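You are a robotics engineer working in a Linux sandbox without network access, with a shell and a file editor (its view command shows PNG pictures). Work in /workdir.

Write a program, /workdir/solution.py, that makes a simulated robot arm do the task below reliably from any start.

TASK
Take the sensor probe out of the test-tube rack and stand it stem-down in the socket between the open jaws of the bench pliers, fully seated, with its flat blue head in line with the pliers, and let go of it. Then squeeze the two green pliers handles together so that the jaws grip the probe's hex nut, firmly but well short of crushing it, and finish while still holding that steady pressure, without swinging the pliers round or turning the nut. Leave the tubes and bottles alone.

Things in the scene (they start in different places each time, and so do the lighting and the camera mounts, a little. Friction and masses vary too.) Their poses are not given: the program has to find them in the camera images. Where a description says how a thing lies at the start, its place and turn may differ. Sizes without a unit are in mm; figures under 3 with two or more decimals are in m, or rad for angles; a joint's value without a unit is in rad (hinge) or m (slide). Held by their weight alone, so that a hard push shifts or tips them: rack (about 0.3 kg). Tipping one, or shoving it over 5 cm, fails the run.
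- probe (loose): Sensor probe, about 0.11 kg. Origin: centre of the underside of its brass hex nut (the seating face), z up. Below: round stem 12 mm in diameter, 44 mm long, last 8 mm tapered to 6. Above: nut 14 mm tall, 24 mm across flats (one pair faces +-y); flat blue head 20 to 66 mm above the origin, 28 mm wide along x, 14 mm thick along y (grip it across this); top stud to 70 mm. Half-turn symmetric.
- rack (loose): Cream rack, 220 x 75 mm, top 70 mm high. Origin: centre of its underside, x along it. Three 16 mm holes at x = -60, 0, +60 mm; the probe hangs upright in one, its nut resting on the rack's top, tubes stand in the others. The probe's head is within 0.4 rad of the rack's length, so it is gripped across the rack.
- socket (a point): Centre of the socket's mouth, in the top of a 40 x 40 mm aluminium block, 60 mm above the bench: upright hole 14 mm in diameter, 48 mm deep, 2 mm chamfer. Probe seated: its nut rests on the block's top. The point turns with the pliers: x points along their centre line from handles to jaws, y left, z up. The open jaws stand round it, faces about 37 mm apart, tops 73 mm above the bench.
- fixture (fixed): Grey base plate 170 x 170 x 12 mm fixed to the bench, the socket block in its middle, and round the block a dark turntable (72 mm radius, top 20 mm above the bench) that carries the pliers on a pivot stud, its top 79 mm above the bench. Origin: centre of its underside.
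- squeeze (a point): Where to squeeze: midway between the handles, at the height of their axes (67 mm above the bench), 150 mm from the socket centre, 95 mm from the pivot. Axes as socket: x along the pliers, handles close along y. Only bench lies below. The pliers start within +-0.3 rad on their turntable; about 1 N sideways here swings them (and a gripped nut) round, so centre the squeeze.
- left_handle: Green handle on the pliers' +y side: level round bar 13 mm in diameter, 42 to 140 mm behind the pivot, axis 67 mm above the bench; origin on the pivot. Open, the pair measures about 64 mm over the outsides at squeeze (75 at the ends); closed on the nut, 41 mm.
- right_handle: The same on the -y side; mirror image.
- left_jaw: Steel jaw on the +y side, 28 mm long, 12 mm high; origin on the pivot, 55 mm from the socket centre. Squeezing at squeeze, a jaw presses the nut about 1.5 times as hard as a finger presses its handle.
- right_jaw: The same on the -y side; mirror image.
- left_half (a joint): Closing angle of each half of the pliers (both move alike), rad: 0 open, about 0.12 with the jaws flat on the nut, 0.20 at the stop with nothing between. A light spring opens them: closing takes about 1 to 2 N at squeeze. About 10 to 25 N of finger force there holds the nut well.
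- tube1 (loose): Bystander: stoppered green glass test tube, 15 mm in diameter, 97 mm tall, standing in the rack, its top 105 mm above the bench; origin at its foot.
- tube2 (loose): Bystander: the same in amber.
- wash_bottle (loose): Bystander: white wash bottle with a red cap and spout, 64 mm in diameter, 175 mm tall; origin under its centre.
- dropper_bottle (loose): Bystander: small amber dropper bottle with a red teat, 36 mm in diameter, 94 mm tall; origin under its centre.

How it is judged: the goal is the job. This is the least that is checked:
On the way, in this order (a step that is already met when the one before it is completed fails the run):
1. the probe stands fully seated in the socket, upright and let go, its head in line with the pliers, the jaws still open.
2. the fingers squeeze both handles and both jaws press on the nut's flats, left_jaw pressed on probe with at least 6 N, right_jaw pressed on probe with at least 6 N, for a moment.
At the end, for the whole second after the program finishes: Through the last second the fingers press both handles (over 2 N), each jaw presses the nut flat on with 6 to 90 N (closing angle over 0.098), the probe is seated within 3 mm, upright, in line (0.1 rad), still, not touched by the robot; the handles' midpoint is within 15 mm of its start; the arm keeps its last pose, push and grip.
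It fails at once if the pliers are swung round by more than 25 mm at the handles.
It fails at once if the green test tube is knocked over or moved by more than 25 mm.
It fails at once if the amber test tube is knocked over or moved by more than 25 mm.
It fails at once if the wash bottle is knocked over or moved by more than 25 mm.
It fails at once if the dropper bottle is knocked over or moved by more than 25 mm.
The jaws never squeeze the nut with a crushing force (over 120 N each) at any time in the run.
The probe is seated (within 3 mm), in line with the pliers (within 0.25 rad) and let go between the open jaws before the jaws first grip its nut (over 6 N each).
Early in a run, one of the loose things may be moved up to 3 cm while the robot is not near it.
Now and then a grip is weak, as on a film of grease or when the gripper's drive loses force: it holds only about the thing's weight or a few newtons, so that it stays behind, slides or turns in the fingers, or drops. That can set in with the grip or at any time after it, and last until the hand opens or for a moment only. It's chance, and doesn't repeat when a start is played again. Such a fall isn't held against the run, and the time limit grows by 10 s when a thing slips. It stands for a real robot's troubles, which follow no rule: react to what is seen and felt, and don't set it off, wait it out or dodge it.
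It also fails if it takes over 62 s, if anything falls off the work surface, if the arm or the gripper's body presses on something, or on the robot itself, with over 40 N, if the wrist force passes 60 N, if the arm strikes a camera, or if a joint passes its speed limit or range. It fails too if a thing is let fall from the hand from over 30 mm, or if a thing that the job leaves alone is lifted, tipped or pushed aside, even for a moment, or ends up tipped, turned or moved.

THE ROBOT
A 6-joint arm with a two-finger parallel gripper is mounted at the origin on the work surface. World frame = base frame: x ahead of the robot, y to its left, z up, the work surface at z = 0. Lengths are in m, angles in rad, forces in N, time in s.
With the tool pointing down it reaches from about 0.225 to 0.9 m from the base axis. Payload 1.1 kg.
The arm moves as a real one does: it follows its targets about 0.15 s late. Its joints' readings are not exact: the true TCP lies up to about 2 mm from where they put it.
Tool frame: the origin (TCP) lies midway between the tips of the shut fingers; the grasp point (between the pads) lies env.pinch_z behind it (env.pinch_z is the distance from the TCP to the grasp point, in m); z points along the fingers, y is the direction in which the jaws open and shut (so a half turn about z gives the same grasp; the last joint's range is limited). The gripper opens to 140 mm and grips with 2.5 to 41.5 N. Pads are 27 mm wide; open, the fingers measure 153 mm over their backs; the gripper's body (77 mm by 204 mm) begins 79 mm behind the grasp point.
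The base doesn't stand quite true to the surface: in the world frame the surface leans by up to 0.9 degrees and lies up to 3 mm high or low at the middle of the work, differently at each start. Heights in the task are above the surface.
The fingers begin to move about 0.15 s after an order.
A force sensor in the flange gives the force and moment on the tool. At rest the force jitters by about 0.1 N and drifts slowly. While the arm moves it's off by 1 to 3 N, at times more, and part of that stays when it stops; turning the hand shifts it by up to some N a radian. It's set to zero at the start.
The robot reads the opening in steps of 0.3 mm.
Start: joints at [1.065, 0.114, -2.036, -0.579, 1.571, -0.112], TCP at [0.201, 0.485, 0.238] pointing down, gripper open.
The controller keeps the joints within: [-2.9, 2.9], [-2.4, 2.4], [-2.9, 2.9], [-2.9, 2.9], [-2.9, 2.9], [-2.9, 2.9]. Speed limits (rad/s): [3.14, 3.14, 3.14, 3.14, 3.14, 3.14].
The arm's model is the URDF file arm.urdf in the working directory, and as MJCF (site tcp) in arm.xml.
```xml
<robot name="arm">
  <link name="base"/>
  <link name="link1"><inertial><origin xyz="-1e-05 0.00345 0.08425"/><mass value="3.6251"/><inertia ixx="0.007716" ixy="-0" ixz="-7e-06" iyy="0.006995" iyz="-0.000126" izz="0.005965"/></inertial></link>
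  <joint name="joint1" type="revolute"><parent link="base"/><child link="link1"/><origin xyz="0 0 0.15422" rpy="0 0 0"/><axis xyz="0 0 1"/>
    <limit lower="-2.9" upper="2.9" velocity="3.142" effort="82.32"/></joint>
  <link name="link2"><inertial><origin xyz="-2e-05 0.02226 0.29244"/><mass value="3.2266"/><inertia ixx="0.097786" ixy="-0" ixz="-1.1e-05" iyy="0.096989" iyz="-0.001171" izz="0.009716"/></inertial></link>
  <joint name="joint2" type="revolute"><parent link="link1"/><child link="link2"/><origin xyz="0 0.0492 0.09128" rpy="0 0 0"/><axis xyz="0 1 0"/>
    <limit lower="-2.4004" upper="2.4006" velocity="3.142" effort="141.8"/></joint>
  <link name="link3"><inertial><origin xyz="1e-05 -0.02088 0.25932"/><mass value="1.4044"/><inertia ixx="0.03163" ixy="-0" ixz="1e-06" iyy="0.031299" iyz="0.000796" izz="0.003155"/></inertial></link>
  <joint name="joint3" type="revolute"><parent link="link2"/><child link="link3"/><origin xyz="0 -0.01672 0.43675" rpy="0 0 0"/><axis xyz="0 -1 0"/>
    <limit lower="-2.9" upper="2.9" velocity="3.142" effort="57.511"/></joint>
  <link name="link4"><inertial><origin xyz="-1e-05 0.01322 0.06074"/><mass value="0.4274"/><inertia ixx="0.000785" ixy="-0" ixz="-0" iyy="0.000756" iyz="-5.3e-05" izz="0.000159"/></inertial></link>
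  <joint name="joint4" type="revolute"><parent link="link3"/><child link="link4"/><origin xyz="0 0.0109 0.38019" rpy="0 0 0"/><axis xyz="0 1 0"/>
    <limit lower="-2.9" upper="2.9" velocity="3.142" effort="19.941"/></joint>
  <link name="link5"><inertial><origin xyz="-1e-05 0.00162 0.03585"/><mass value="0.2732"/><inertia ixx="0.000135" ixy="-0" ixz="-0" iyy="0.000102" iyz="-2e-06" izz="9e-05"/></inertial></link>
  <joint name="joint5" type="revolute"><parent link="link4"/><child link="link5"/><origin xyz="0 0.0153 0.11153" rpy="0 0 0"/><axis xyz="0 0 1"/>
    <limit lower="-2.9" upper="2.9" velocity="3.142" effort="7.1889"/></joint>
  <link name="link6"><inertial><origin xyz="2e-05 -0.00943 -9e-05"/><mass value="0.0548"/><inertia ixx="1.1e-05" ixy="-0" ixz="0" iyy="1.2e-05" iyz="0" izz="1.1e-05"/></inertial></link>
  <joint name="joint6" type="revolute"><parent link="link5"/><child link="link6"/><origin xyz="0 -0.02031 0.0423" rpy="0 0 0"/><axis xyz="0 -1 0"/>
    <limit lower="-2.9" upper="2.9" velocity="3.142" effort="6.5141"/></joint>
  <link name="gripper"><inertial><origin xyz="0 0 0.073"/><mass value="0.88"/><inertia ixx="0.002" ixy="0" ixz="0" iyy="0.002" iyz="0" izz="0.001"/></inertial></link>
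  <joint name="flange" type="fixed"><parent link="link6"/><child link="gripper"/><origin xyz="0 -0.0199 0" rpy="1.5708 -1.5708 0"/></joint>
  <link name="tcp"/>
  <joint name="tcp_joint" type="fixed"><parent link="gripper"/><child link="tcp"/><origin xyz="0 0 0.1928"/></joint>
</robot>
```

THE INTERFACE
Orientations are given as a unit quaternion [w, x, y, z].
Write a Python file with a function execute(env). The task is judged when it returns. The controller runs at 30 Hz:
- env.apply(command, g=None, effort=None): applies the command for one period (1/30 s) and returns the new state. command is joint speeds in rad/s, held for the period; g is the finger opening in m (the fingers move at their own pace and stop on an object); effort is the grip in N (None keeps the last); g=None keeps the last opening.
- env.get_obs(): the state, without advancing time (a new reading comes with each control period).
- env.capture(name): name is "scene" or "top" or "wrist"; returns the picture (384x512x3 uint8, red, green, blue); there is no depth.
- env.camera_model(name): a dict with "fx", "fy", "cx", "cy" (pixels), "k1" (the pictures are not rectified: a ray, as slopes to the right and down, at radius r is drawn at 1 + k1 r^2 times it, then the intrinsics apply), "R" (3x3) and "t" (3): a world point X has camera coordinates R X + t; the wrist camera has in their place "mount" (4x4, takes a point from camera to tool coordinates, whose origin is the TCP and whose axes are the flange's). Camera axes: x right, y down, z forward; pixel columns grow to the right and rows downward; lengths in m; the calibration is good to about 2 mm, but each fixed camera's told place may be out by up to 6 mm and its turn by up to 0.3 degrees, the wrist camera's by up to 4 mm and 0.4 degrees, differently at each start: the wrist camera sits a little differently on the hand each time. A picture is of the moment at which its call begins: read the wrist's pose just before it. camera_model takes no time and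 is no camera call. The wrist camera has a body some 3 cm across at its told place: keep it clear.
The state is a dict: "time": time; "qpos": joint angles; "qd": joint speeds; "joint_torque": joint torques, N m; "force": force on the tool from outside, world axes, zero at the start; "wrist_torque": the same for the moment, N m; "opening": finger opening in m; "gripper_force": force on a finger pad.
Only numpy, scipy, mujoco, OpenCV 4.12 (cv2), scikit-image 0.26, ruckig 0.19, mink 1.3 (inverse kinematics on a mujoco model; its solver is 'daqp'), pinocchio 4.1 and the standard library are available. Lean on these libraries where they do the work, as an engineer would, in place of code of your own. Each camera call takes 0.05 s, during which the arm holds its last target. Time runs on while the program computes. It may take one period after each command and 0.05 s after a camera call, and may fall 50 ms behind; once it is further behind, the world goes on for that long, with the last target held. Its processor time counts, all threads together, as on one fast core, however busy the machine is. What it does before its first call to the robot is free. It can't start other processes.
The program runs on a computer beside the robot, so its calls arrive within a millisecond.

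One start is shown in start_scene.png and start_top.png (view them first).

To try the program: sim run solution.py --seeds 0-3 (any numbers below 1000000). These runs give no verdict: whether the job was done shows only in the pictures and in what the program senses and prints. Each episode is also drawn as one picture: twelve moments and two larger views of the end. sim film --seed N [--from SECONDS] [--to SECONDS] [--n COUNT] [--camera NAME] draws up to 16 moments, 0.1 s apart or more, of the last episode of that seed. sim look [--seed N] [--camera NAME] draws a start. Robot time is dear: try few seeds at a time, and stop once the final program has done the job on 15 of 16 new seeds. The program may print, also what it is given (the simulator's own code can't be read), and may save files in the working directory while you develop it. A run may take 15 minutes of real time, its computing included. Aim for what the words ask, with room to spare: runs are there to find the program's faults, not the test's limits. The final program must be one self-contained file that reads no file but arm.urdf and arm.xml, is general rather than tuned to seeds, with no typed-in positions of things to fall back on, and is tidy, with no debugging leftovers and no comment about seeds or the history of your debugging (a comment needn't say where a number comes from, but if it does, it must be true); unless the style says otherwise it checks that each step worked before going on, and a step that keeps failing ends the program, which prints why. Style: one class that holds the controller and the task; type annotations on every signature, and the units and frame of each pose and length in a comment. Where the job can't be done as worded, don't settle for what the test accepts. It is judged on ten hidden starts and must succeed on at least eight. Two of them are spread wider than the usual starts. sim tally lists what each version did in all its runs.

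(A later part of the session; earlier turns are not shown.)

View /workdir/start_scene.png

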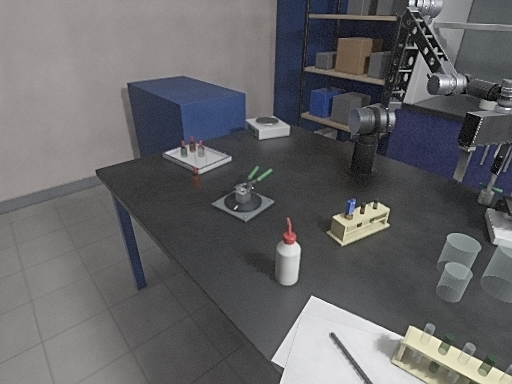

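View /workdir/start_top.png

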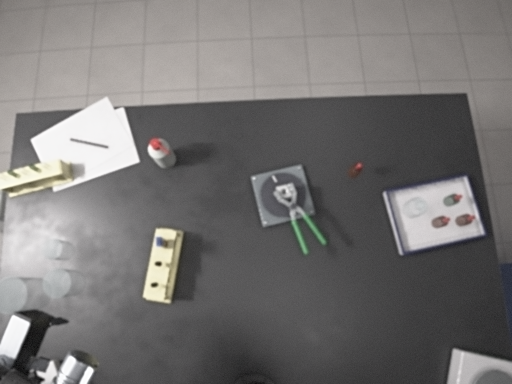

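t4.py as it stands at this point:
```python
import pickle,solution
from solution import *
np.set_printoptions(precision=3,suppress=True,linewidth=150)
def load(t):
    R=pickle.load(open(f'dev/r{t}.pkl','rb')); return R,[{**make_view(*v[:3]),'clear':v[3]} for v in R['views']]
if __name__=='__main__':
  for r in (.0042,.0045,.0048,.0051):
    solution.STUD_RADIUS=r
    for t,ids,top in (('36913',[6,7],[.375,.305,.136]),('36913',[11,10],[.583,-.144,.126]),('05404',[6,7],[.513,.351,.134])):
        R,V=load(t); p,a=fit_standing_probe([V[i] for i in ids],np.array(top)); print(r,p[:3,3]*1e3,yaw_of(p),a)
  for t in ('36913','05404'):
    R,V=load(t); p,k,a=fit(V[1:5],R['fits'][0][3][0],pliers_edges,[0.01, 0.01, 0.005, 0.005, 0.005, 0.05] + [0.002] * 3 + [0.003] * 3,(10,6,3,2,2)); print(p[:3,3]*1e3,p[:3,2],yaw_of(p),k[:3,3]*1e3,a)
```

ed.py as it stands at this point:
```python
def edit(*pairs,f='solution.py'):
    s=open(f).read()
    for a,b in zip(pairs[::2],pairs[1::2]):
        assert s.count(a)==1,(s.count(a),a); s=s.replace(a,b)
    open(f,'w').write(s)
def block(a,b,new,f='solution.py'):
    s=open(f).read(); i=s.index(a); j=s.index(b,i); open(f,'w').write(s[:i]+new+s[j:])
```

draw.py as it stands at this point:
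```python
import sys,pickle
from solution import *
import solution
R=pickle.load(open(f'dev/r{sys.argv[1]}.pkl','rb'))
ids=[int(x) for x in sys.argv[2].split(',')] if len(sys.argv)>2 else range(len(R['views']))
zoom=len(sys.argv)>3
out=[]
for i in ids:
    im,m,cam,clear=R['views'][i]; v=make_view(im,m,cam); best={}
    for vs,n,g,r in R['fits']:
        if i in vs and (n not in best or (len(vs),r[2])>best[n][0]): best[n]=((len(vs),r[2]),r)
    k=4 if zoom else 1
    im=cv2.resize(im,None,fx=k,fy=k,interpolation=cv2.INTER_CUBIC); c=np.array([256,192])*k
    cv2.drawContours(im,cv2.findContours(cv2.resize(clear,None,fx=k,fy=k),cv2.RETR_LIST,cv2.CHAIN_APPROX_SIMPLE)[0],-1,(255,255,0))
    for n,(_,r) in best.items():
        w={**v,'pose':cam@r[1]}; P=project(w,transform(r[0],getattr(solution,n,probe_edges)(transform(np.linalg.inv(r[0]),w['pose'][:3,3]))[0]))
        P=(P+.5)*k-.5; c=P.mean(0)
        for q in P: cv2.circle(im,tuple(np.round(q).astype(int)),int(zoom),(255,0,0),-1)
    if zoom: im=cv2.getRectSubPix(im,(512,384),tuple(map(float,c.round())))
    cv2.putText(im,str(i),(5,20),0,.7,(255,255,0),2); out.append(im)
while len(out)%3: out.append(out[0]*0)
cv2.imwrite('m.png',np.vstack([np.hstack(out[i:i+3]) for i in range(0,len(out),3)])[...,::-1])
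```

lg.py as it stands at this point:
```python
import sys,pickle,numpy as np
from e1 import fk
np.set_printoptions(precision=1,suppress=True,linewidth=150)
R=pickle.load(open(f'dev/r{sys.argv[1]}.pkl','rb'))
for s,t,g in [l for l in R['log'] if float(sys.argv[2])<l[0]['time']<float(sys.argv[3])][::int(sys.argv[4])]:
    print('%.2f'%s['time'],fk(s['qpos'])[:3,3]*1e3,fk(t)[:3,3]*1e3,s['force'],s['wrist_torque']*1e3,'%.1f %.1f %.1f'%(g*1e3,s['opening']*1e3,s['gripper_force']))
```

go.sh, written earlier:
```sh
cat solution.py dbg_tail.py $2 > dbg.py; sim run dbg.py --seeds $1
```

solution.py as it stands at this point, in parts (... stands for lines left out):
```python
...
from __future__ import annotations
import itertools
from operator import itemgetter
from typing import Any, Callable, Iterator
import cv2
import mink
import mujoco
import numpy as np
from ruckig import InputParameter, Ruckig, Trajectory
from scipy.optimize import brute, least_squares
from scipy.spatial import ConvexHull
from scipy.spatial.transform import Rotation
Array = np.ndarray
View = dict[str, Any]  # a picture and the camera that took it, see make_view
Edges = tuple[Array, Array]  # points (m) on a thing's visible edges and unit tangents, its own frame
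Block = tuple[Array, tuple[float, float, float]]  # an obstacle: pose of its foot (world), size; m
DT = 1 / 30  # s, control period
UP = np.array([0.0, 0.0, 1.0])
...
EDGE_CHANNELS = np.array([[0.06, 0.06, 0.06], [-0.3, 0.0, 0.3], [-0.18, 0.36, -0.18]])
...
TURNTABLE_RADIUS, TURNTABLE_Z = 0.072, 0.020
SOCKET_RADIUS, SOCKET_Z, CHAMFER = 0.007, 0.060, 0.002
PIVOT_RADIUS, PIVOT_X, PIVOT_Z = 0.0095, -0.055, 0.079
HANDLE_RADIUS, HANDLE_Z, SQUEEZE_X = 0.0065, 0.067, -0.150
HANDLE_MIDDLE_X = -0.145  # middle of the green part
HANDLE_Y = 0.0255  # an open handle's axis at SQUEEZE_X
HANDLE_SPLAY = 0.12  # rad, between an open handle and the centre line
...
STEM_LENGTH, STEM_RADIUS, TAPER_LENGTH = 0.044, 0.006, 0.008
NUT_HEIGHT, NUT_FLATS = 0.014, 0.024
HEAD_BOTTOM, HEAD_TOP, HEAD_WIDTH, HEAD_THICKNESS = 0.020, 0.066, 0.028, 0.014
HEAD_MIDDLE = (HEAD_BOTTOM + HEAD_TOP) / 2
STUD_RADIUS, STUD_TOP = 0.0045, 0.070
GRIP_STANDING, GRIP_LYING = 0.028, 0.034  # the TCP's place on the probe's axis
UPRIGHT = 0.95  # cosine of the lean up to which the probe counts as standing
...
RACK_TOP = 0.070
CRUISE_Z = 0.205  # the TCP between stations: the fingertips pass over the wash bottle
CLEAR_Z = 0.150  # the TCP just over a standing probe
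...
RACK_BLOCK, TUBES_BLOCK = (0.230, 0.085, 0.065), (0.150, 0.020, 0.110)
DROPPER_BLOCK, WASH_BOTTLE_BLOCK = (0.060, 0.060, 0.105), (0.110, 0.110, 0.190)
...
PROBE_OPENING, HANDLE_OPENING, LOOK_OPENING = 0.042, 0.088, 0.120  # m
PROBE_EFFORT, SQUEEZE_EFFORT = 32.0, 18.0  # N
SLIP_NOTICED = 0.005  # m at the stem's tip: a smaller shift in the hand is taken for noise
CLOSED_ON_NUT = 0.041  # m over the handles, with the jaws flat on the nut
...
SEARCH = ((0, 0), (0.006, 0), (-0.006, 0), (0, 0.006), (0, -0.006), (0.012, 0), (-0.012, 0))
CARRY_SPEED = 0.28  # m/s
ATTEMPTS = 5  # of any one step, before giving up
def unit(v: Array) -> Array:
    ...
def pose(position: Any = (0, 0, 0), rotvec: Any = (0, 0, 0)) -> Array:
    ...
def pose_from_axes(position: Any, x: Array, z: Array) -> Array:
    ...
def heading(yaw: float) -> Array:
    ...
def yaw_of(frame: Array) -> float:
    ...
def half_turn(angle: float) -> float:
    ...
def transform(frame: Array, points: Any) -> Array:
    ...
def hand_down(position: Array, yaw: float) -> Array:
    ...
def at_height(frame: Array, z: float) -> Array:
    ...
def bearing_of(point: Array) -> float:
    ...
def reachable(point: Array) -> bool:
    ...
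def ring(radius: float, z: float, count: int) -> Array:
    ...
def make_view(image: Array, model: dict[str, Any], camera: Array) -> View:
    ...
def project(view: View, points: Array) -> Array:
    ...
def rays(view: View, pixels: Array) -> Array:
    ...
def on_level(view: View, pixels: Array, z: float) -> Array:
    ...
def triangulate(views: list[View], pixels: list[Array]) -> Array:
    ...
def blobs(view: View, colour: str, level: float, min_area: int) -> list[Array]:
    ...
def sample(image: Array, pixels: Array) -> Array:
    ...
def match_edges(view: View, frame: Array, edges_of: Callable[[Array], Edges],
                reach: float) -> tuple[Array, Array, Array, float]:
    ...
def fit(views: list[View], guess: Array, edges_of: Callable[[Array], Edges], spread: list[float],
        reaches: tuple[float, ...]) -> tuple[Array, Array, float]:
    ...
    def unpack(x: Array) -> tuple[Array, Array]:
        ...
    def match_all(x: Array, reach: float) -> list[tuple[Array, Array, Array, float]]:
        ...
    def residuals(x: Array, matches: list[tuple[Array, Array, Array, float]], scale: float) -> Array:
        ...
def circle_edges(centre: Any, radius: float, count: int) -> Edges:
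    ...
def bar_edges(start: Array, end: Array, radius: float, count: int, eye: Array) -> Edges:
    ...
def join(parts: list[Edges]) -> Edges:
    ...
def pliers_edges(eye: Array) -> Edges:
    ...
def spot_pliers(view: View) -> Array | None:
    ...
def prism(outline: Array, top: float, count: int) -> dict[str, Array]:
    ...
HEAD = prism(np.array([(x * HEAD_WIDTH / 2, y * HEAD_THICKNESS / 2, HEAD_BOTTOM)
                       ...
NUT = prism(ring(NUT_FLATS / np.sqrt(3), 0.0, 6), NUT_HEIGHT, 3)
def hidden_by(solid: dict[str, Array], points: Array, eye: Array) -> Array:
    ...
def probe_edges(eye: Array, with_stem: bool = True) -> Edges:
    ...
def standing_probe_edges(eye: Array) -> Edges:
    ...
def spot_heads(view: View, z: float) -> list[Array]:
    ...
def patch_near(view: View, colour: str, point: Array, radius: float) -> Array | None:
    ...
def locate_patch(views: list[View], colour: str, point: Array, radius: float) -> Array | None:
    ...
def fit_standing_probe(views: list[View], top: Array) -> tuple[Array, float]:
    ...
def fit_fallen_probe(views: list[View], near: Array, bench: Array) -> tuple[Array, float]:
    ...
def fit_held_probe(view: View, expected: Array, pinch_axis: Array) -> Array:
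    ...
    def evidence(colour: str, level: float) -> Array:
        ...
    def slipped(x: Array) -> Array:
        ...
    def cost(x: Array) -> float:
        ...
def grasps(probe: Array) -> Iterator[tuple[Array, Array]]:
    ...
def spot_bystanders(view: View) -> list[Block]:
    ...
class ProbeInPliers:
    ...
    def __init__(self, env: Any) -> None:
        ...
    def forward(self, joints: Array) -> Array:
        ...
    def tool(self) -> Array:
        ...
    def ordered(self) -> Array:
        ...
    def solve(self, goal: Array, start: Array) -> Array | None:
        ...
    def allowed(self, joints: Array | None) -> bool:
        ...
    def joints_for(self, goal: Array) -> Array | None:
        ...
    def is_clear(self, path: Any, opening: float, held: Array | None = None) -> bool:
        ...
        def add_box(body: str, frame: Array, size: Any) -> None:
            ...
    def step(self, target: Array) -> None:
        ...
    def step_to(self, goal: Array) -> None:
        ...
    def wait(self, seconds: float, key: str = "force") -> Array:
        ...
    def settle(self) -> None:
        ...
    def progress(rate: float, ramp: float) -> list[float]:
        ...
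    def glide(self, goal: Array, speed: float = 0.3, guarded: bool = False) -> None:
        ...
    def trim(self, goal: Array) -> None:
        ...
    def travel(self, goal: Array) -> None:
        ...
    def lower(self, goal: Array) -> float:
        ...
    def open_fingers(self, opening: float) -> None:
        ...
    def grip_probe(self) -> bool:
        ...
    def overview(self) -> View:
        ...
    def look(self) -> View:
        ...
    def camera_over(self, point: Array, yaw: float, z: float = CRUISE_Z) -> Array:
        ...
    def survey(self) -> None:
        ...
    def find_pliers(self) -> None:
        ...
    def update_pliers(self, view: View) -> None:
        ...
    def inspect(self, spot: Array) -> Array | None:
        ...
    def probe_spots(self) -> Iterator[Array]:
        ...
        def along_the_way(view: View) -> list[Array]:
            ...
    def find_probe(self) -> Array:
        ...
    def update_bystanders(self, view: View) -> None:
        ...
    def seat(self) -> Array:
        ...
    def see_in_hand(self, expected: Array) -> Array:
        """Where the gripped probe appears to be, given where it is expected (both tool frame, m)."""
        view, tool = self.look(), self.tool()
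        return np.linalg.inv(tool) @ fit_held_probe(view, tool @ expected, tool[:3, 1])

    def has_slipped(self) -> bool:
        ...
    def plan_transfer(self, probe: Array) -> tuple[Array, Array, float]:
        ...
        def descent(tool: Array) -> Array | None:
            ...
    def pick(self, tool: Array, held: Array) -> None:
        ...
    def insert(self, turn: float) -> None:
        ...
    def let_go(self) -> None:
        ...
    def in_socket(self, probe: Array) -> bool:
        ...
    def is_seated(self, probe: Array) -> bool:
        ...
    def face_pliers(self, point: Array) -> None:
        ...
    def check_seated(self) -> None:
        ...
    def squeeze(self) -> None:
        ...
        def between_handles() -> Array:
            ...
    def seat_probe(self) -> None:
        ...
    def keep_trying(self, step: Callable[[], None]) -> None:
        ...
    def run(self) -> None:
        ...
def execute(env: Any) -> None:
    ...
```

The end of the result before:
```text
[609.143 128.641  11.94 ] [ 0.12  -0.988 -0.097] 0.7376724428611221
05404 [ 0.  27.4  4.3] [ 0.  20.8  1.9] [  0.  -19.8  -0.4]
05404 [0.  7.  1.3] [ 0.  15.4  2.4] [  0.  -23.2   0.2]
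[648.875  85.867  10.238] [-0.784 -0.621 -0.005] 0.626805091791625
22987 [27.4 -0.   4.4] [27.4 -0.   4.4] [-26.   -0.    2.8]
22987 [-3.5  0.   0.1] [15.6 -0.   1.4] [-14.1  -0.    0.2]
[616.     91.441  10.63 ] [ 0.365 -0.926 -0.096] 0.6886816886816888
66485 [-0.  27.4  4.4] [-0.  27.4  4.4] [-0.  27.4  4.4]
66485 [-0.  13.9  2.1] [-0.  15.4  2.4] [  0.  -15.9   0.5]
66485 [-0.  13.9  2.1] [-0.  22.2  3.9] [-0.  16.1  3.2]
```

```bash
cd /workdir; cat > t11.py <<'E'
from t4 import *
o=[]
for t in '05404 22987 66485'.split():
    R,V=load(t)
    n,t0,t1,nv,h,T,op=[c for c in R['calls'] if c[0]=='has_slipped' and c[1]>20][0]
    v=V[nv]; E=T@h; P=fit_held_probe(v,E,T[:3,1])
    im=cv2.resize(np.clip(cv2.merge([v['brass'],.2*(1-v['clear']).astype('f4'),v['blue']])*400,0,255).astype(np.uint8),None,fx=3,fy=3)
    for F,c in ((E,(255,255,255)),(P,(0,255,0))):
        for s in (HEAD,NUT): cv2.polylines(im,[cv2.convexHull((project(v,transform(F,s['corners']))*3+1).astype(np.int32))],True,c)
    o.append(im[420:1020,570:970])
cv2.imwrite('m.png',np.hstack(o)[...,::-1])
E
python t11.py
```

View /workdir/m.png

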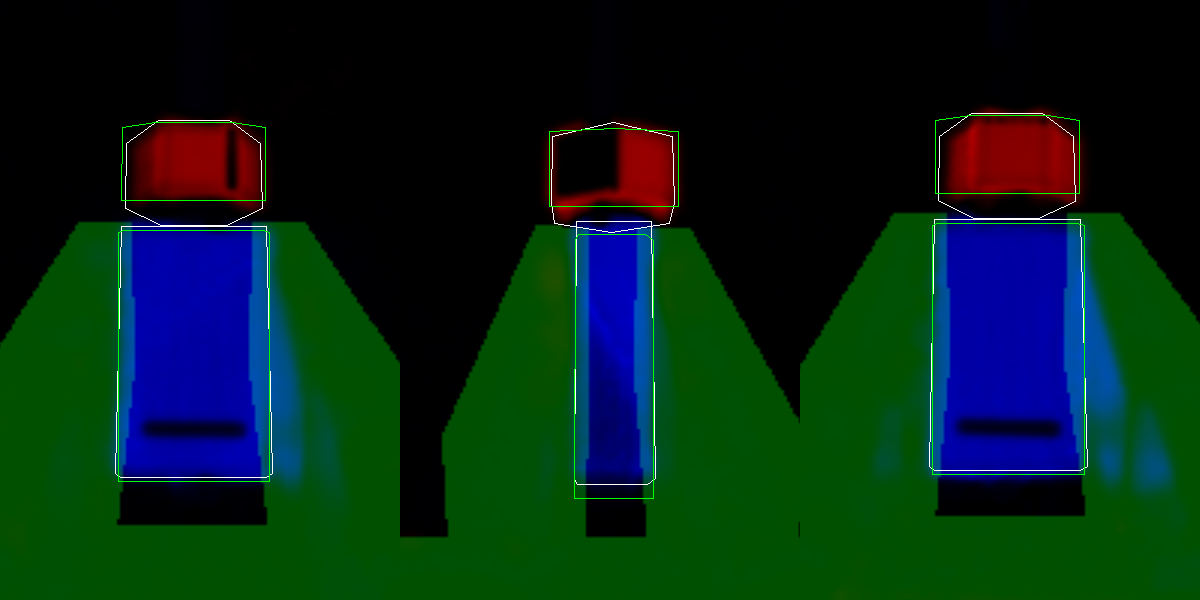

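```bash
cd /workdir; python - <<'E'
from ed import *
edit('''        view, tool = self.look(), self.tool()
''','''        if -expected[2, 2] < 0.85:  # it lies across the picture, where a swing hardly shows
            self.settle()
            return expected
        view, tool = self.look(), self.tool()
''')
E
cat > fault.py <<'E'

# injected faults, chosen by the scene
_st3=ProbeInPliers.step; F={'n':0}; _pt=ProbeInPliers.plan_transfer
def pt(s,p):
    r=_pt(s,p)
    if 'kind' not in F:
        F['kind']={645:'yaw',530:'slide',540:'stay'}[int(round(p[0,3]*200)*5)]; F['z']=r[0][2,3]; print('FAULT',F['kind'])
        if F['kind']=='yaw': return r[0],r[1],r[2]+.2
    return r
ProbeInPliers.plan_transfer=pt
def st3(s,t):
    k=F.get('kind')
    if k in('slide','stay') and s.held is not None and not F.get('over'):
        z=s.ordered()[2,3]-F['z']
        if k=='stay' and z>.0015: s.opening=.0148; F['on']=1
        if k=='slide' and z>.08:
            F['n']+=1; s.opening=.0155 if F['n']<3 else 0.
    elif F.get('on'): F['over']=1
    _st3(s,t)
ProbeInPliers.step=st3
E
bash go.sh 4-6 fault.py | cut -c1-170; bash go.sh 7-9 drop.py | grep -v -e see_in -e 'slipped ->' -e update_pl| cut -c1-170
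```

```text
seed 4: ran (40.88 s)
  peaks (forces smoothed over 0.04 s; joint_speed as a share of its limit): {'wrist_N': 13.03, 'joint_speed': 0.7}
  printed:
    TAG 07954
           spot_heads [array([0.64 , 0.301, 0.136])]
      0.0-  6.7 find_pliers ->  [647.6 -172.0 -3.3 yaw -0.188 z [0.011 0.001 1.   ]][0.8 2.5 0.7 yaw 0.000 z [ 0.001 -0.003  1.   ]] 0.9109 | open 120.0 gf 0.0
           fit_standing_probe [645.2 303.1 66.2 yaw 3.086 z [0. 0. 1.]] 0.8848
      9.8-  9.8 plan_transfer -> [645.2 303.1 94.2 yaw -0.055 z [-0. -0. -1.]] [0.0 0.0 28.0 yaw 3.142 z [-0.  0. -1.]] 3.1416  | open 120.0 gf 0.0
    FAULT yaw
     11.8- 12.7 grip_probe -> True  | open 14.1 gf 17.5
     12.7- 12.9 see_in_hand -> [-1.7 -0.0 28.0 yaw 3.142 z [ 0.04  -0.    -0.999]]  | open 14.1 gf 17.4
     13.5- 13.8 see_in_hand -> [-1.7 -0.0 28.0 yaw -3.142 z [ 0.04  -0.    -0.999]]  | open 14.1 gf 17.4
     13.5- 13.8 has_slipped -> False  | open 14.1 gf 17.4
     16.6- 16.9 see_in_hand -> [-2.6 -0.0 27.9 yaw 3.142 z [ 0.06  -0.    -0.998]]  | open 14.1 gf 17.4
     16.6- 16.9 has_slipped -> False  | open 14.1 gf 17.4
     17.9- 20.8 lower -> -0.0038  | open 14.1 gf 17.5
     23.5- 23.5 update_pliers ->  [647.5 -172.0 -3.3 yaw -0.186 z [0.011 0.001 1.   ]][0.0 0.0 0.0 yaw 0.000 z [0. 0. 1.]] 0.8667 | open 88.1 gf 0.0
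           fit_standing_probe [648.8 -171.9 59.9 yaw 0.013 z [0. 0. 1.]] 0.8536
    23.5 s, seat_probe: the probe is not seated in line with the pliers
           fit_standing_probe [648.4 -171.8 59.3 yaw -0.036 z [ 0. -0.  1.]] 0.8932
     25.8- 25.8 plan_transfer -> [648.4 -171.8 87.3 yaw -0.036 z [-0.  0. -1.]] [0.0 0.0 28.0 yaw -0.000 z [ 0. -0. -1.]] 0  | open 120.0 gf 0.0
     27.8- 28.7 grip_probe -> True  | open 13.8 gf 32.0
     28.7- 28.9 see_in_hand -> [-1.7 0.0 29.0 yaw 0.000 z [ 0.04  -0.    -0.999]]  | open 13.8 gf 32.0
     29.5- 29.8 see_in_hand -> [-2.6 0.0 28.9 yaw -0.000 z [ 0.06  -0.    -0.998]]  | open 13.8 gf 32.0
     29.5- 29.8 has_slipped -> False  | open 13.8 gf 32.0
     30.6- 31.9 lower -> 0.0026  | open 13.8 gf 32.0
     34.3- 34.3 update_pliers ->  [647.5 -172.0 -3.3 yaw -0.186 z [0.011 0.001 1.   ]][0.0 0.0 0.0 yaw 0.000 z [0. 0. 1.]] 0.8727 | open 88.1 gf 0.0
           fit_standing_probe [649.5 -172.2 59.5 yaw 2.967 z [0. 0. 1.]] 0.8593
     32.8- 34.3 check_seated ->   | open 88.1 gf 0.0
     35.8- 35.8 update_pliers ->  [647.6 -172.0 -3.3 yaw -0.188 z [0.011 0.001 1.   ]][0.0 0.0 0.0 yaw 0.000 z [0. 0. 1.]] 0.8917 | open 88.1 gf 0.0
     34.3- 39.6 squeeze ->   | open 39.6 gf 18.0
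    Done: holding the handles 39.6 mm across with 18.0 N.
seed 5: ran (32.12 s, 0.06 s of it while the program computed)
  peaks (forces smoothed over 0.04 s; joint_speed as a share of its limit): {'wrist_N': 15.41, 'joint_speed': 0.7}
  printed:
    TAG 56409
           spot_heads [array([0.529, 0.2  , 0.136])]
      0.0-  6.3 find_pliers ->  [599.8 13.0 -4.0 yaw -0.400 z [ 0.009 -0.007  1.   ]][-0.5 4.4 0.8 yaw -0.000 z [-0.    -0.001  1.   ]] 0.8627 | open 120.0 gf 0.0
           fit_standing_probe [530.1 201.6 67.8 yaw 2.525 z [-0. -0.  1.]] 0.8375
      9.1-  9.1 plan_transfer -> [530.1 201.6 95.8 yaw -0.616 z [ 0.  0. -1.]] [-0.0 0.0 28.0 yaw -3.142 z [-0. -0. -1.]] 3.1416  | open 120.0 gf 0.0
    FAULT slide
     11.2- 12.0 grip_probe -> True  | open 13.8 gf 32.0
     12.0- 12.3 see_in_hand -> [-2.6 0.0 26.9 yaw -3.142 z [ 0.06  -0.    -0.998]]  | open 13.8 gf 32.0
     12.8- 13.1 see_in_hand -> [-2.5 0.0 25.9 yaw -3.142 z [ 0.06  -0.    -0.998]]  | open 13.8 gf 32.0
     12.8- 13.1 has_slipped -> False  | open 13.8 gf 32.0
     15.0- 15.3 see_in_hand -> [-7.7 0.0 55.5 yaw -3.142 z [ 0.14 -0.   -0.99]]  | open 13.8 gf 32.0
     15.0- 15.3 has_slipped -> True  | open 13.8 gf 32.0
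     16.3- 17.0 lower -> 0.0440  | open 13.8 gf 32.0
     17.3- 17.6 see_in_hand -> [-7.7 0.0 55.5 yaw -3.142 z [ 0.14 -0.   -0.99]]  | open 13.8 gf 32.0
     17.3- 17.6 has_slipped -> False  | open 13.8 gf 32.0
     18.3- 19.0 lower -> 0.0442  | open 13.8 gf 32.0
     19.4- 19.7 see_in_hand -> [-7.7 0.0 55.5 yaw -3.142 z [ 0.14 -0.   -0.99]]  | open 13.8 gf 32.0
     19.4- 19.7 has_slipped -> False  | open 13.8 gf 32.0
     20.4- 23.0 lower -> 0.0010  | open 13.8 gf 32.0
     25.5- 25.5 update_pliers ->  [599.8 13.0 -4.0 yaw -0.401 z [ 0.009 -0.007  1.   ]][0.0 0.0 0.0 yaw 0.000 z [0. 0. 1.]] 0.8137 | open 88.1 gf 0.0
           fit_standing_probe [601.6 11.9 58.0 yaw 2.751 z [-0.    -0.001  1.   ]] 0.8407
     23.8- 25.5 check_seated ->   | open 88.1 gf 0.0
     27.0- 27.0 update_pliers ->  [599.8 13.0 -4.0 yaw -0.400 z [ 0.009 -0.007  1.   ]][0.0 0.0 0.0 yaw 0.000 z [0. 0. 1.]] 0.8051 | open 88.1 gf 0.0
     25.5- 30.8 squeeze ->   | open 39.6 gf 18.0
    Done: holding the handles 39.6 mm across with 18.0 N.
seed 6: ran (47.07 s)
  peaks (forces smoothed over 0.04 s; joint_speed as a share of its limit): {'wrist_N': 13.93, 'joint_speed': 0.7}
  printed:
    TAG 32300
           spot_heads [array([0.533, 0.381, 0.136])]
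      0.0-  6.5 find_pliers ->  [630.8 -16.7 1.3 yaw 0.216 z [ 0.011 -0.004  1.   ]][-0.9 1.4 0.5 yaw 0.001 z [ 0.003 -0.003  1.   ]] 0.9313 | open 120.0 gf 0.0
           fit_standing_probe [539.6 378.7 73.0 yaw 3.006 z [ 0. -0.  1.]] 0.8363
      9.7-  9.7 plan_transfer -> [539.6 378.7 101.0 yaw -0.135 z [-0.  0. -1.]] [-0.0 0.0 28.0 yaw 3.142 z [-0. -0. -1.]] 3.1416  | open 120.0 gf 0.0
    FAULT stay
     11.6- 12.5 grip_probe -> True  | open 13.8 gf 32.0
     12.5- 12.7 see_in_hand -> [-1.7 0.0 26.0 yaw 3.142 z [ 0.04  -0.    -0.999]]  | open 13.8 gf 32.0
     13.3- 13.6 see_in_hand -> [-15.1 0.0 23.2 yaw 3.142 z [ 0.352  0.    -0.936]]  | open 14.9 gf 0.0
     13.3- 13.6 has_slipped -> True  | open 14.9 gf 0.0
     13.6- 15.3 lower -> -0.0039  | open 14.9 gf 0.0
    15.3 s, seat_probe: the grip on the probe is slipping
           fit_standing_probe [538.0 378.6 73.1 yaw 3.035 z [ 0. -0.  1.]] 0.8541
     18.7- 18.7 plan_transfer -> [538.0 378.6 101.1 yaw -0.107 z [-0.  0. -1.]] [0.0 -0.0 28.0 yaw 3.142 z [-0.  0. -1.]] 3.1416  | open 120.0 gf 0.0
     20.6- 21.5 grip_probe -> True  | open 13.8 gf 32.0
     21.5- 21.8 see_in_hand -> [-1.7 -0.0 26.0 yaw -3.142 z [ 0.04  -0.    -0.999]]  | open 13.8 gf 32.0
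     22.3- 22.6 see_in_hand -> [-14.5 0.0 27.5 yaw -3.142 z [ 0.333  0.    -0.943]]  | open 14.1 gf 8.0
     22.3- 22.6 has_slipped -> True  | open 14.1 gf 8.0
     22.6- 24.4 lower -> -0.0043  | open 14.1 gf 8.0
    24.4 s, seat_probe: the grip on the probe is slipping
           fit_standing_probe [538.0 378.3 72.9 yaw 3.056 z [ 0. -0.  1.]] 0.8624
     27.8- 27.8 plan_transfer -> [538.0 378.3 100.9 yaw -0.086 z [-0.  0. -1.]] [0.0 0.0 28.0 yaw 3.142 z [-0. -0. -1.]] 3.1416  | open 120.0 gf 0.0
     29.7- 30.6 grip_probe -> True  | open 13.8 gf 32.0
     30.6- 30.8 see_in_hand -> [-1.7 0.0 26.0 yaw -3.142 z [ 0.04   0.    -0.999]]  | open 13.8 gf 32.0
     31.4- 31.6 see_in_hand -> [-1.7 0.0 26.0 yaw -3.142 z [ 0.04   0.    -0.999]]  | open 13.8 gf 32.0
     31.4- 31.6 has_slipped -> False  | open 13.8 gf 32.0
     34.2- 34.5 see_in_hand -> [-1.8 0.0 27.0 yaw 3.142 z [ 0.04  -0.    -0.999]]  | open 13.8 gf 32.0
     34.2- 34.5 has_slipped -> False  | open 13.8 gf 32.0
     35.6- 38.1 lower -> 0.0029  | open 13.8 gf 32.0
     40.5- 40.5 update_pliers ->  [630.8 -16.7 1.3 yaw 0.217 z [ 0.011 -0.004  1.   ]][0.0 0.0 0.0 yaw 0.000 z [0. 0. 1.]] 0.8902 | open 88.1 gf 0.0
           fit_standing_probe [632.1 -17.1 64.5 yaw 0.232 z [ 0.001 -0.     1.   ]] 0.8493
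     39.0- 40.5 check_seated ->   | open 88.1 gf 0.0
     42.0- 42.0 update_pliers ->  [630.8 -16.7 1.3 yaw 0.217 z [ 0.011 -0.004  1.   ]][0.0 0.0 0.0 yaw 0.000 z [0. 0. 1.]] 0.8250 | open 88.1 gf 0.0
     40.5- 45.8 squeeze ->   | open 39.6 gf 18.0
    Done: holding the handles 39.6 mm across with 18.0 N.
seed 4 drawn, picture: /workdir/pics/film_20_4.png
seed 5 drawn, picture: /workdir/pics/film_20_5.png
seed 6 drawn, picture: /workdir/pics/film_20_6.png
3 run
seed 7: ran (40.78 s, 0.85 s of it while the program computed)
  peaks (forces smoothed over 0.04 s; joint_speed as a share of its limit): {'wrist_N': 2.57, 'joint_speed': 0.7}
  printed:
    TAG 93216
           spot_heads [array([0.386, 0.195, 0.136])]
      0.0-  6.4 find_pliers ->  [661.7 11.0 -0.4 yaw -0.280 z [-0.002 -0.008  1.   ]][2.0 1.1 0.3 yaw -0.000 z [-0.    -0.003  1.   ]] 0.9252 | open 120.0 gf 0.0
           fit_standing_probe [386.6 197.5 69.9 yaw 2.785 z [ 0. -0.  1.]] 0.8048
      9.2-  9.2 plan_transfer -> [386.6 197.5 97.9 yaw -0.357 z [-0.  0. -1.]] [0.0 0.0 28.0 yaw 3.142 z [-0. -0. -1.]] 3.1416  | open 120.0 gf 0.0
     11.2- 12.0 grip_probe -> True  | open 13.8 gf 31.9
    DROPPED 14.4667 0.054977393307413774
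    15.7 s, seat_probe: the probe slipped out of the fingers
           spot_heads [array([0.567, 0.045, 0.03 ])]
           fit_fallen_probe [626.0 64.8 29.2 yaw -1.208 z [-0.926 -0.362 -0.107]] 0.6618
    21.5 s, seat_probe: the probe lies where the hand cannot get at it
           fit_fallen_probe [626.0 64.9 29.6 yaw -1.205 z [-0.925 -0.365 -0.105]] 0.6819
    27.2 s, seat_probe: the probe lies where the hand cannot get at it
           fit_fallen_probe [625.9 64.9 29.7 yaw -1.206 z [-0.925 -0.365 -0.107]] 0.6816
    32.9 s, seat_probe: the probe lies where the hand cannot get at it
           fit_fallen_probe [626.0 64.9 29.6 yaw -1.203 z [-0.924 -0.367 -0.108]] 0.6699
    38.6 s, seat_probe: the probe lies where the hand cannot get at it
    Stopped: seat_probe failed 5 times.
seed 8: ran (40.91 s, 0.66 s of it while the program computed)
  peaks (forces smoothed over 0.04 s; joint_speed as a share of its limit): {'wrist_N': 2.86, 'joint_speed': 0.7}
  printed:
    TAG 29401
           spot_heads [array([0.39 , 0.184, 0.136])]
      0.0-  6.7 find_pliers ->  [592.1 -86.7 -2.0 yaw 0.387 z [0.008 0.001 1.   ]][1.3 0.7 0.3 yaw -0.000 z [-0.001 -0.002  1.   ]] 0.8861 | open 120.0 gf 0.0
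           fit_standing_probe [387.5 186.8 69.3 yaw 2.380 z [0. 0. 1.]] 0.8729
      9.7-  9.7 plan_transfer -> [387.5 186.8 97.3 yaw -0.762 z [-0. -0. -1.]] [0.0 0.0 28.0 yaw -3.142 z [ 0.  0. -1.]] 3.1416  | open 120.0 gf 0.0
     12.1- 13.0 grip_probe -> True  | open 13.8 gf 32.0
    DROPPED 15.8 0.3362756451157157
    16.8 s, seat_probe: the probe slipped out of the fingers
           spot_heads [array([ 0.56 , -0.043,  0.03 ])]
           fit_fallen_probe [515.1 -55.2 26.9 yaw 1.743 z [ 0.982  0.16  -0.097]] 0.7609
    21.7 s, seat_probe: the probe lies where the hand cannot get at it
           fit_fallen_probe [515.1 -55.3 27.0 yaw 1.743 z [ 0.982  0.159 -0.102]] 0.7239
    27.4 s, seat_probe: the probe lies where the hand cannot get at it
           fit_fallen_probe [515.1 -55.4 27.7 yaw 1.747 z [ 0.981  0.161 -0.11 ]] 0.7257
    33.1 s, seat_probe: the probe lies where the hand cannot get at it
           fit_fallen_probe [515.2 -55.4 26.6 yaw 1.744 z [ 0.983  0.162 -0.091]] 0.7710
    38.8 s, seat_probe: the probe lies where the hand cannot get at it
    Stopped: seat_probe failed 5 times.
seed 9: ran (58.7 s, 1.22 s of it while the program computed)
  peaks (forces smoothed over 0.04 s; joint_speed as a share of its limit): {'wrist_N': 2.41, 'joint_speed': 0.7}
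  printed:
    TAG 56492
           spot_heads [array([0.601, 0.22 , 0.136])]
      0.0-  6.6 find_pliers ->  [557.6 -26.8 -2.3 yaw 0.293 z [0.012 0.002 1.   ]][-1.1 2.1 0.6 yaw -0.000 z [-0. -0.  1.]] 0.8854 | open 120.0 gf 0.0
           fit_standing_probe [592.9 214.3 66.2 yaw 1.904 z [0. 0. 1.]] 0.8638
      9.4-  9.4 plan_transfer -> [592.9 214.3 94.2 yaw 1.904 z [-0. -0. -1.]] [0.0 0.0 28.0 yaw 0.000 z [-0.  0. -1.]] 0  | open 120.0 gf 0.0
     12.1- 12.9 grip_probe -> True  | open 13.8 gf 32.0
    DROPPED 15.6333 0.39142159130034415
    16.4 s, seat_probe: the probe slipped out of the fingers
           spot_heads []
           spot_heads [array([ 0.637, -0.046,  0.03 ])]
           fit_fallen_probe [677.9 -32.4 9.6 yaw -1.217 z [-0.935 -0.345 -0.084]] 0.4275
           spot_heads [array([ 0.644, -0.044,  0.03 ])]
           fit_fallen_probe [680.1 -31.9 9.8 yaw -1.213 z [-0.933 -0.349 -0.084]] 0.5473
    30.9 s, seat_probe: the probe lies where the hand cannot get at it
           fit_fallen_probe [680.0 -31.7 9.8 yaw -1.208 z [-0.931 -0.354 -0.084]] 0.5015
    36.5 s, seat_probe: the probe lies where the hand cannot get at it
           fit_fallen_probe [677.4 -32.6 9.6 yaw -1.207 z [-0.931 -0.354 -0.084]] 0.3741
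           spot_heads [array([ 0.644, -0.044,  0.03 ])]
           fit_fallen_probe [680.6 -31.7 9.8 yaw -1.213 z [-0.933 -0.349 -0.084]] 0.5376
    46.6 s, seat_probe: the probe lies where the hand cannot get at it
           fit_fallen_probe [679.3 -31.8 9.8 yaw -1.206 z [-0.931 -0.355 -0.084]] 0.4352
           spot_heads [array([ 0.644, -0.044,  0.03 ])]
           fit_fallen_probe [680.0 -31.5 9.8 yaw -1.205 z [-0.931 -0.356 -0.084]] 0.5018
    56.6 s, seat_probe: the probe lies where the hand cannot get at it
    Stopped: seat_probe failed 5 times.
seed 7 drawn, picture: /workdir/pics/film_23_7.png
seed 8 drawn, picture: /workdir/pics/film_23_8.png
seed 9 drawn, picture: /workdir/pics/film_23_9.png
3 run
```

```bash
cd /workdir; cat > t12.py <<'E'
import pickle,os,cv2,numpy as np,sys
rows=[]
for t in sys.argv[1:]:
    R=pickle.load(open(f'dev/r{t}.pkl','rb')); ids=[f for f in R['fits'] if f[1]=='probe_edges'][-1][0]
    os.system(f'python draw.py {t} 0,{ids[0]}'); a=cv2.imread('m.png')[:,:1024]
    os.system(f'python draw.py {t} {ids[0]} z'); rows.append(np.hstack([a,cv2.imread('m.png')[:,:512]]))
cv2.imwrite('m.png',np.vstack(rows))
E
python t12.py 93216 29401 56492; python lg.py 32300 21.4 22.7 2
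```

View /workdir/m.png

```text
21.42 [538.  378.  100.4] [537.  378.   99.6] [ 3.6 -6.3 -0.5] [-220.4 -104.3  244.8] 0.0 13.8 32.0
21.48 [537.9 378.1 100.4] [537.  378.   99.6] [ 3.4 -6.2 -0.4] [-215.7 -111.   250.1] 0.0 13.8 32.0
21.55 [537.8 378.2 100.4] [537.  378.   99.6] [ 3.7 -6.3 -0.5] [-209.4 -103.8  248.2] 0.0 13.8 32.0
21.62 [537.7 378.3 100.4] [537.  378.   99.6] [ 3.6 -6.1 -0.5] [-202.7  -99.7  246.3] 0.0 13.8 32.0
21.68 [537.7 378.3 100.4] [537.  378.   99.6] [ 3.9 -6.  -0.8] [-209.7 -100.1  246.4] 0.0 13.8 32.0
21.75 [537.6 378.4 100.4] [537.  378.   99.6] [ 3.5 -6.4 -0.3] [-216.1  -96.7  247.3] 0.0 13.8 32.0
21.87 [537.6 378.4 100.4] [537.  378.   99.8] [ 3.8 -6.5 -0.6] [-211.  -102.   252.2] 0.0 13.8 32.0
21.93 [537.6 378.4 100.5] [537.1 378.  101.2] [ 3.6 -5.9 -0.4] [-201.6 -108.   254.2] 0.0 13.8 32.0
22.00 [537.7 378.4 101. ] [537.1 378.1 104.5] [ 3.5 -5.7 -1.3] [-187.4 -124.4  248.1] 0.0 14.1 10.5
22.07 [537.2 378.2 102.1] [537.2 378.2 108.6] [ 3.2 -5.8 -0.8] [-163.9 -101.2  235. ] 0.0 14.1 8.1
22.13 [537.  378.  104.8] [537.3 378.2 112.4] [ 3.3 -6.4 -1.1] [-191.8 -111.6  251.6] 0.0 14.1 8.0
22.20 [537.4 378.2 108.9] [537.4 378.3 114.6] [ 3.3 -6.1 -0.2] [-214.7 -102.   244.2] 0.0 14.1 8.0
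22.27 [538.  378.6 112.9] [537.4 378.3 115.2] [ 3.1 -6.8 -0.5] [-202.7 -109.   246.4] 0.0 14.1 8.0
22.33 [538.4 378.8 115.6] [537.4 378.3 115.2] [ 2.3 -5.8 -0.6] [-197.2 -101.7  239. ] 0.0 14.1 8.0
22.40 [538.5 378.8 116.5] [537.4 378.3 115.2] [ 3.2 -6.1 -1. ] [-188.6 -109.9  239.3] 0.0 14.1 8.0
22.47 [538.4 378.7 116.6] [537.4 378.3 115.2] [ 3.5 -6.2 -0.4] [-176.3 -137.5  241.5] 0.0 14.1 8.0
22.53 [538.4 378.7 116.6] [537.4 378.3 115.2] [ 3.6 -6.1 -0.3] [-169.1 -140.   238.9] 0.0 14.1 8.0
22.65 [538.3 378.8 116.6] [537.4 378.3 115.2] [ 3.7 -6.2 -0.4] [-215.2 -154.3  236.7] 0.0 14.1 8.0
```

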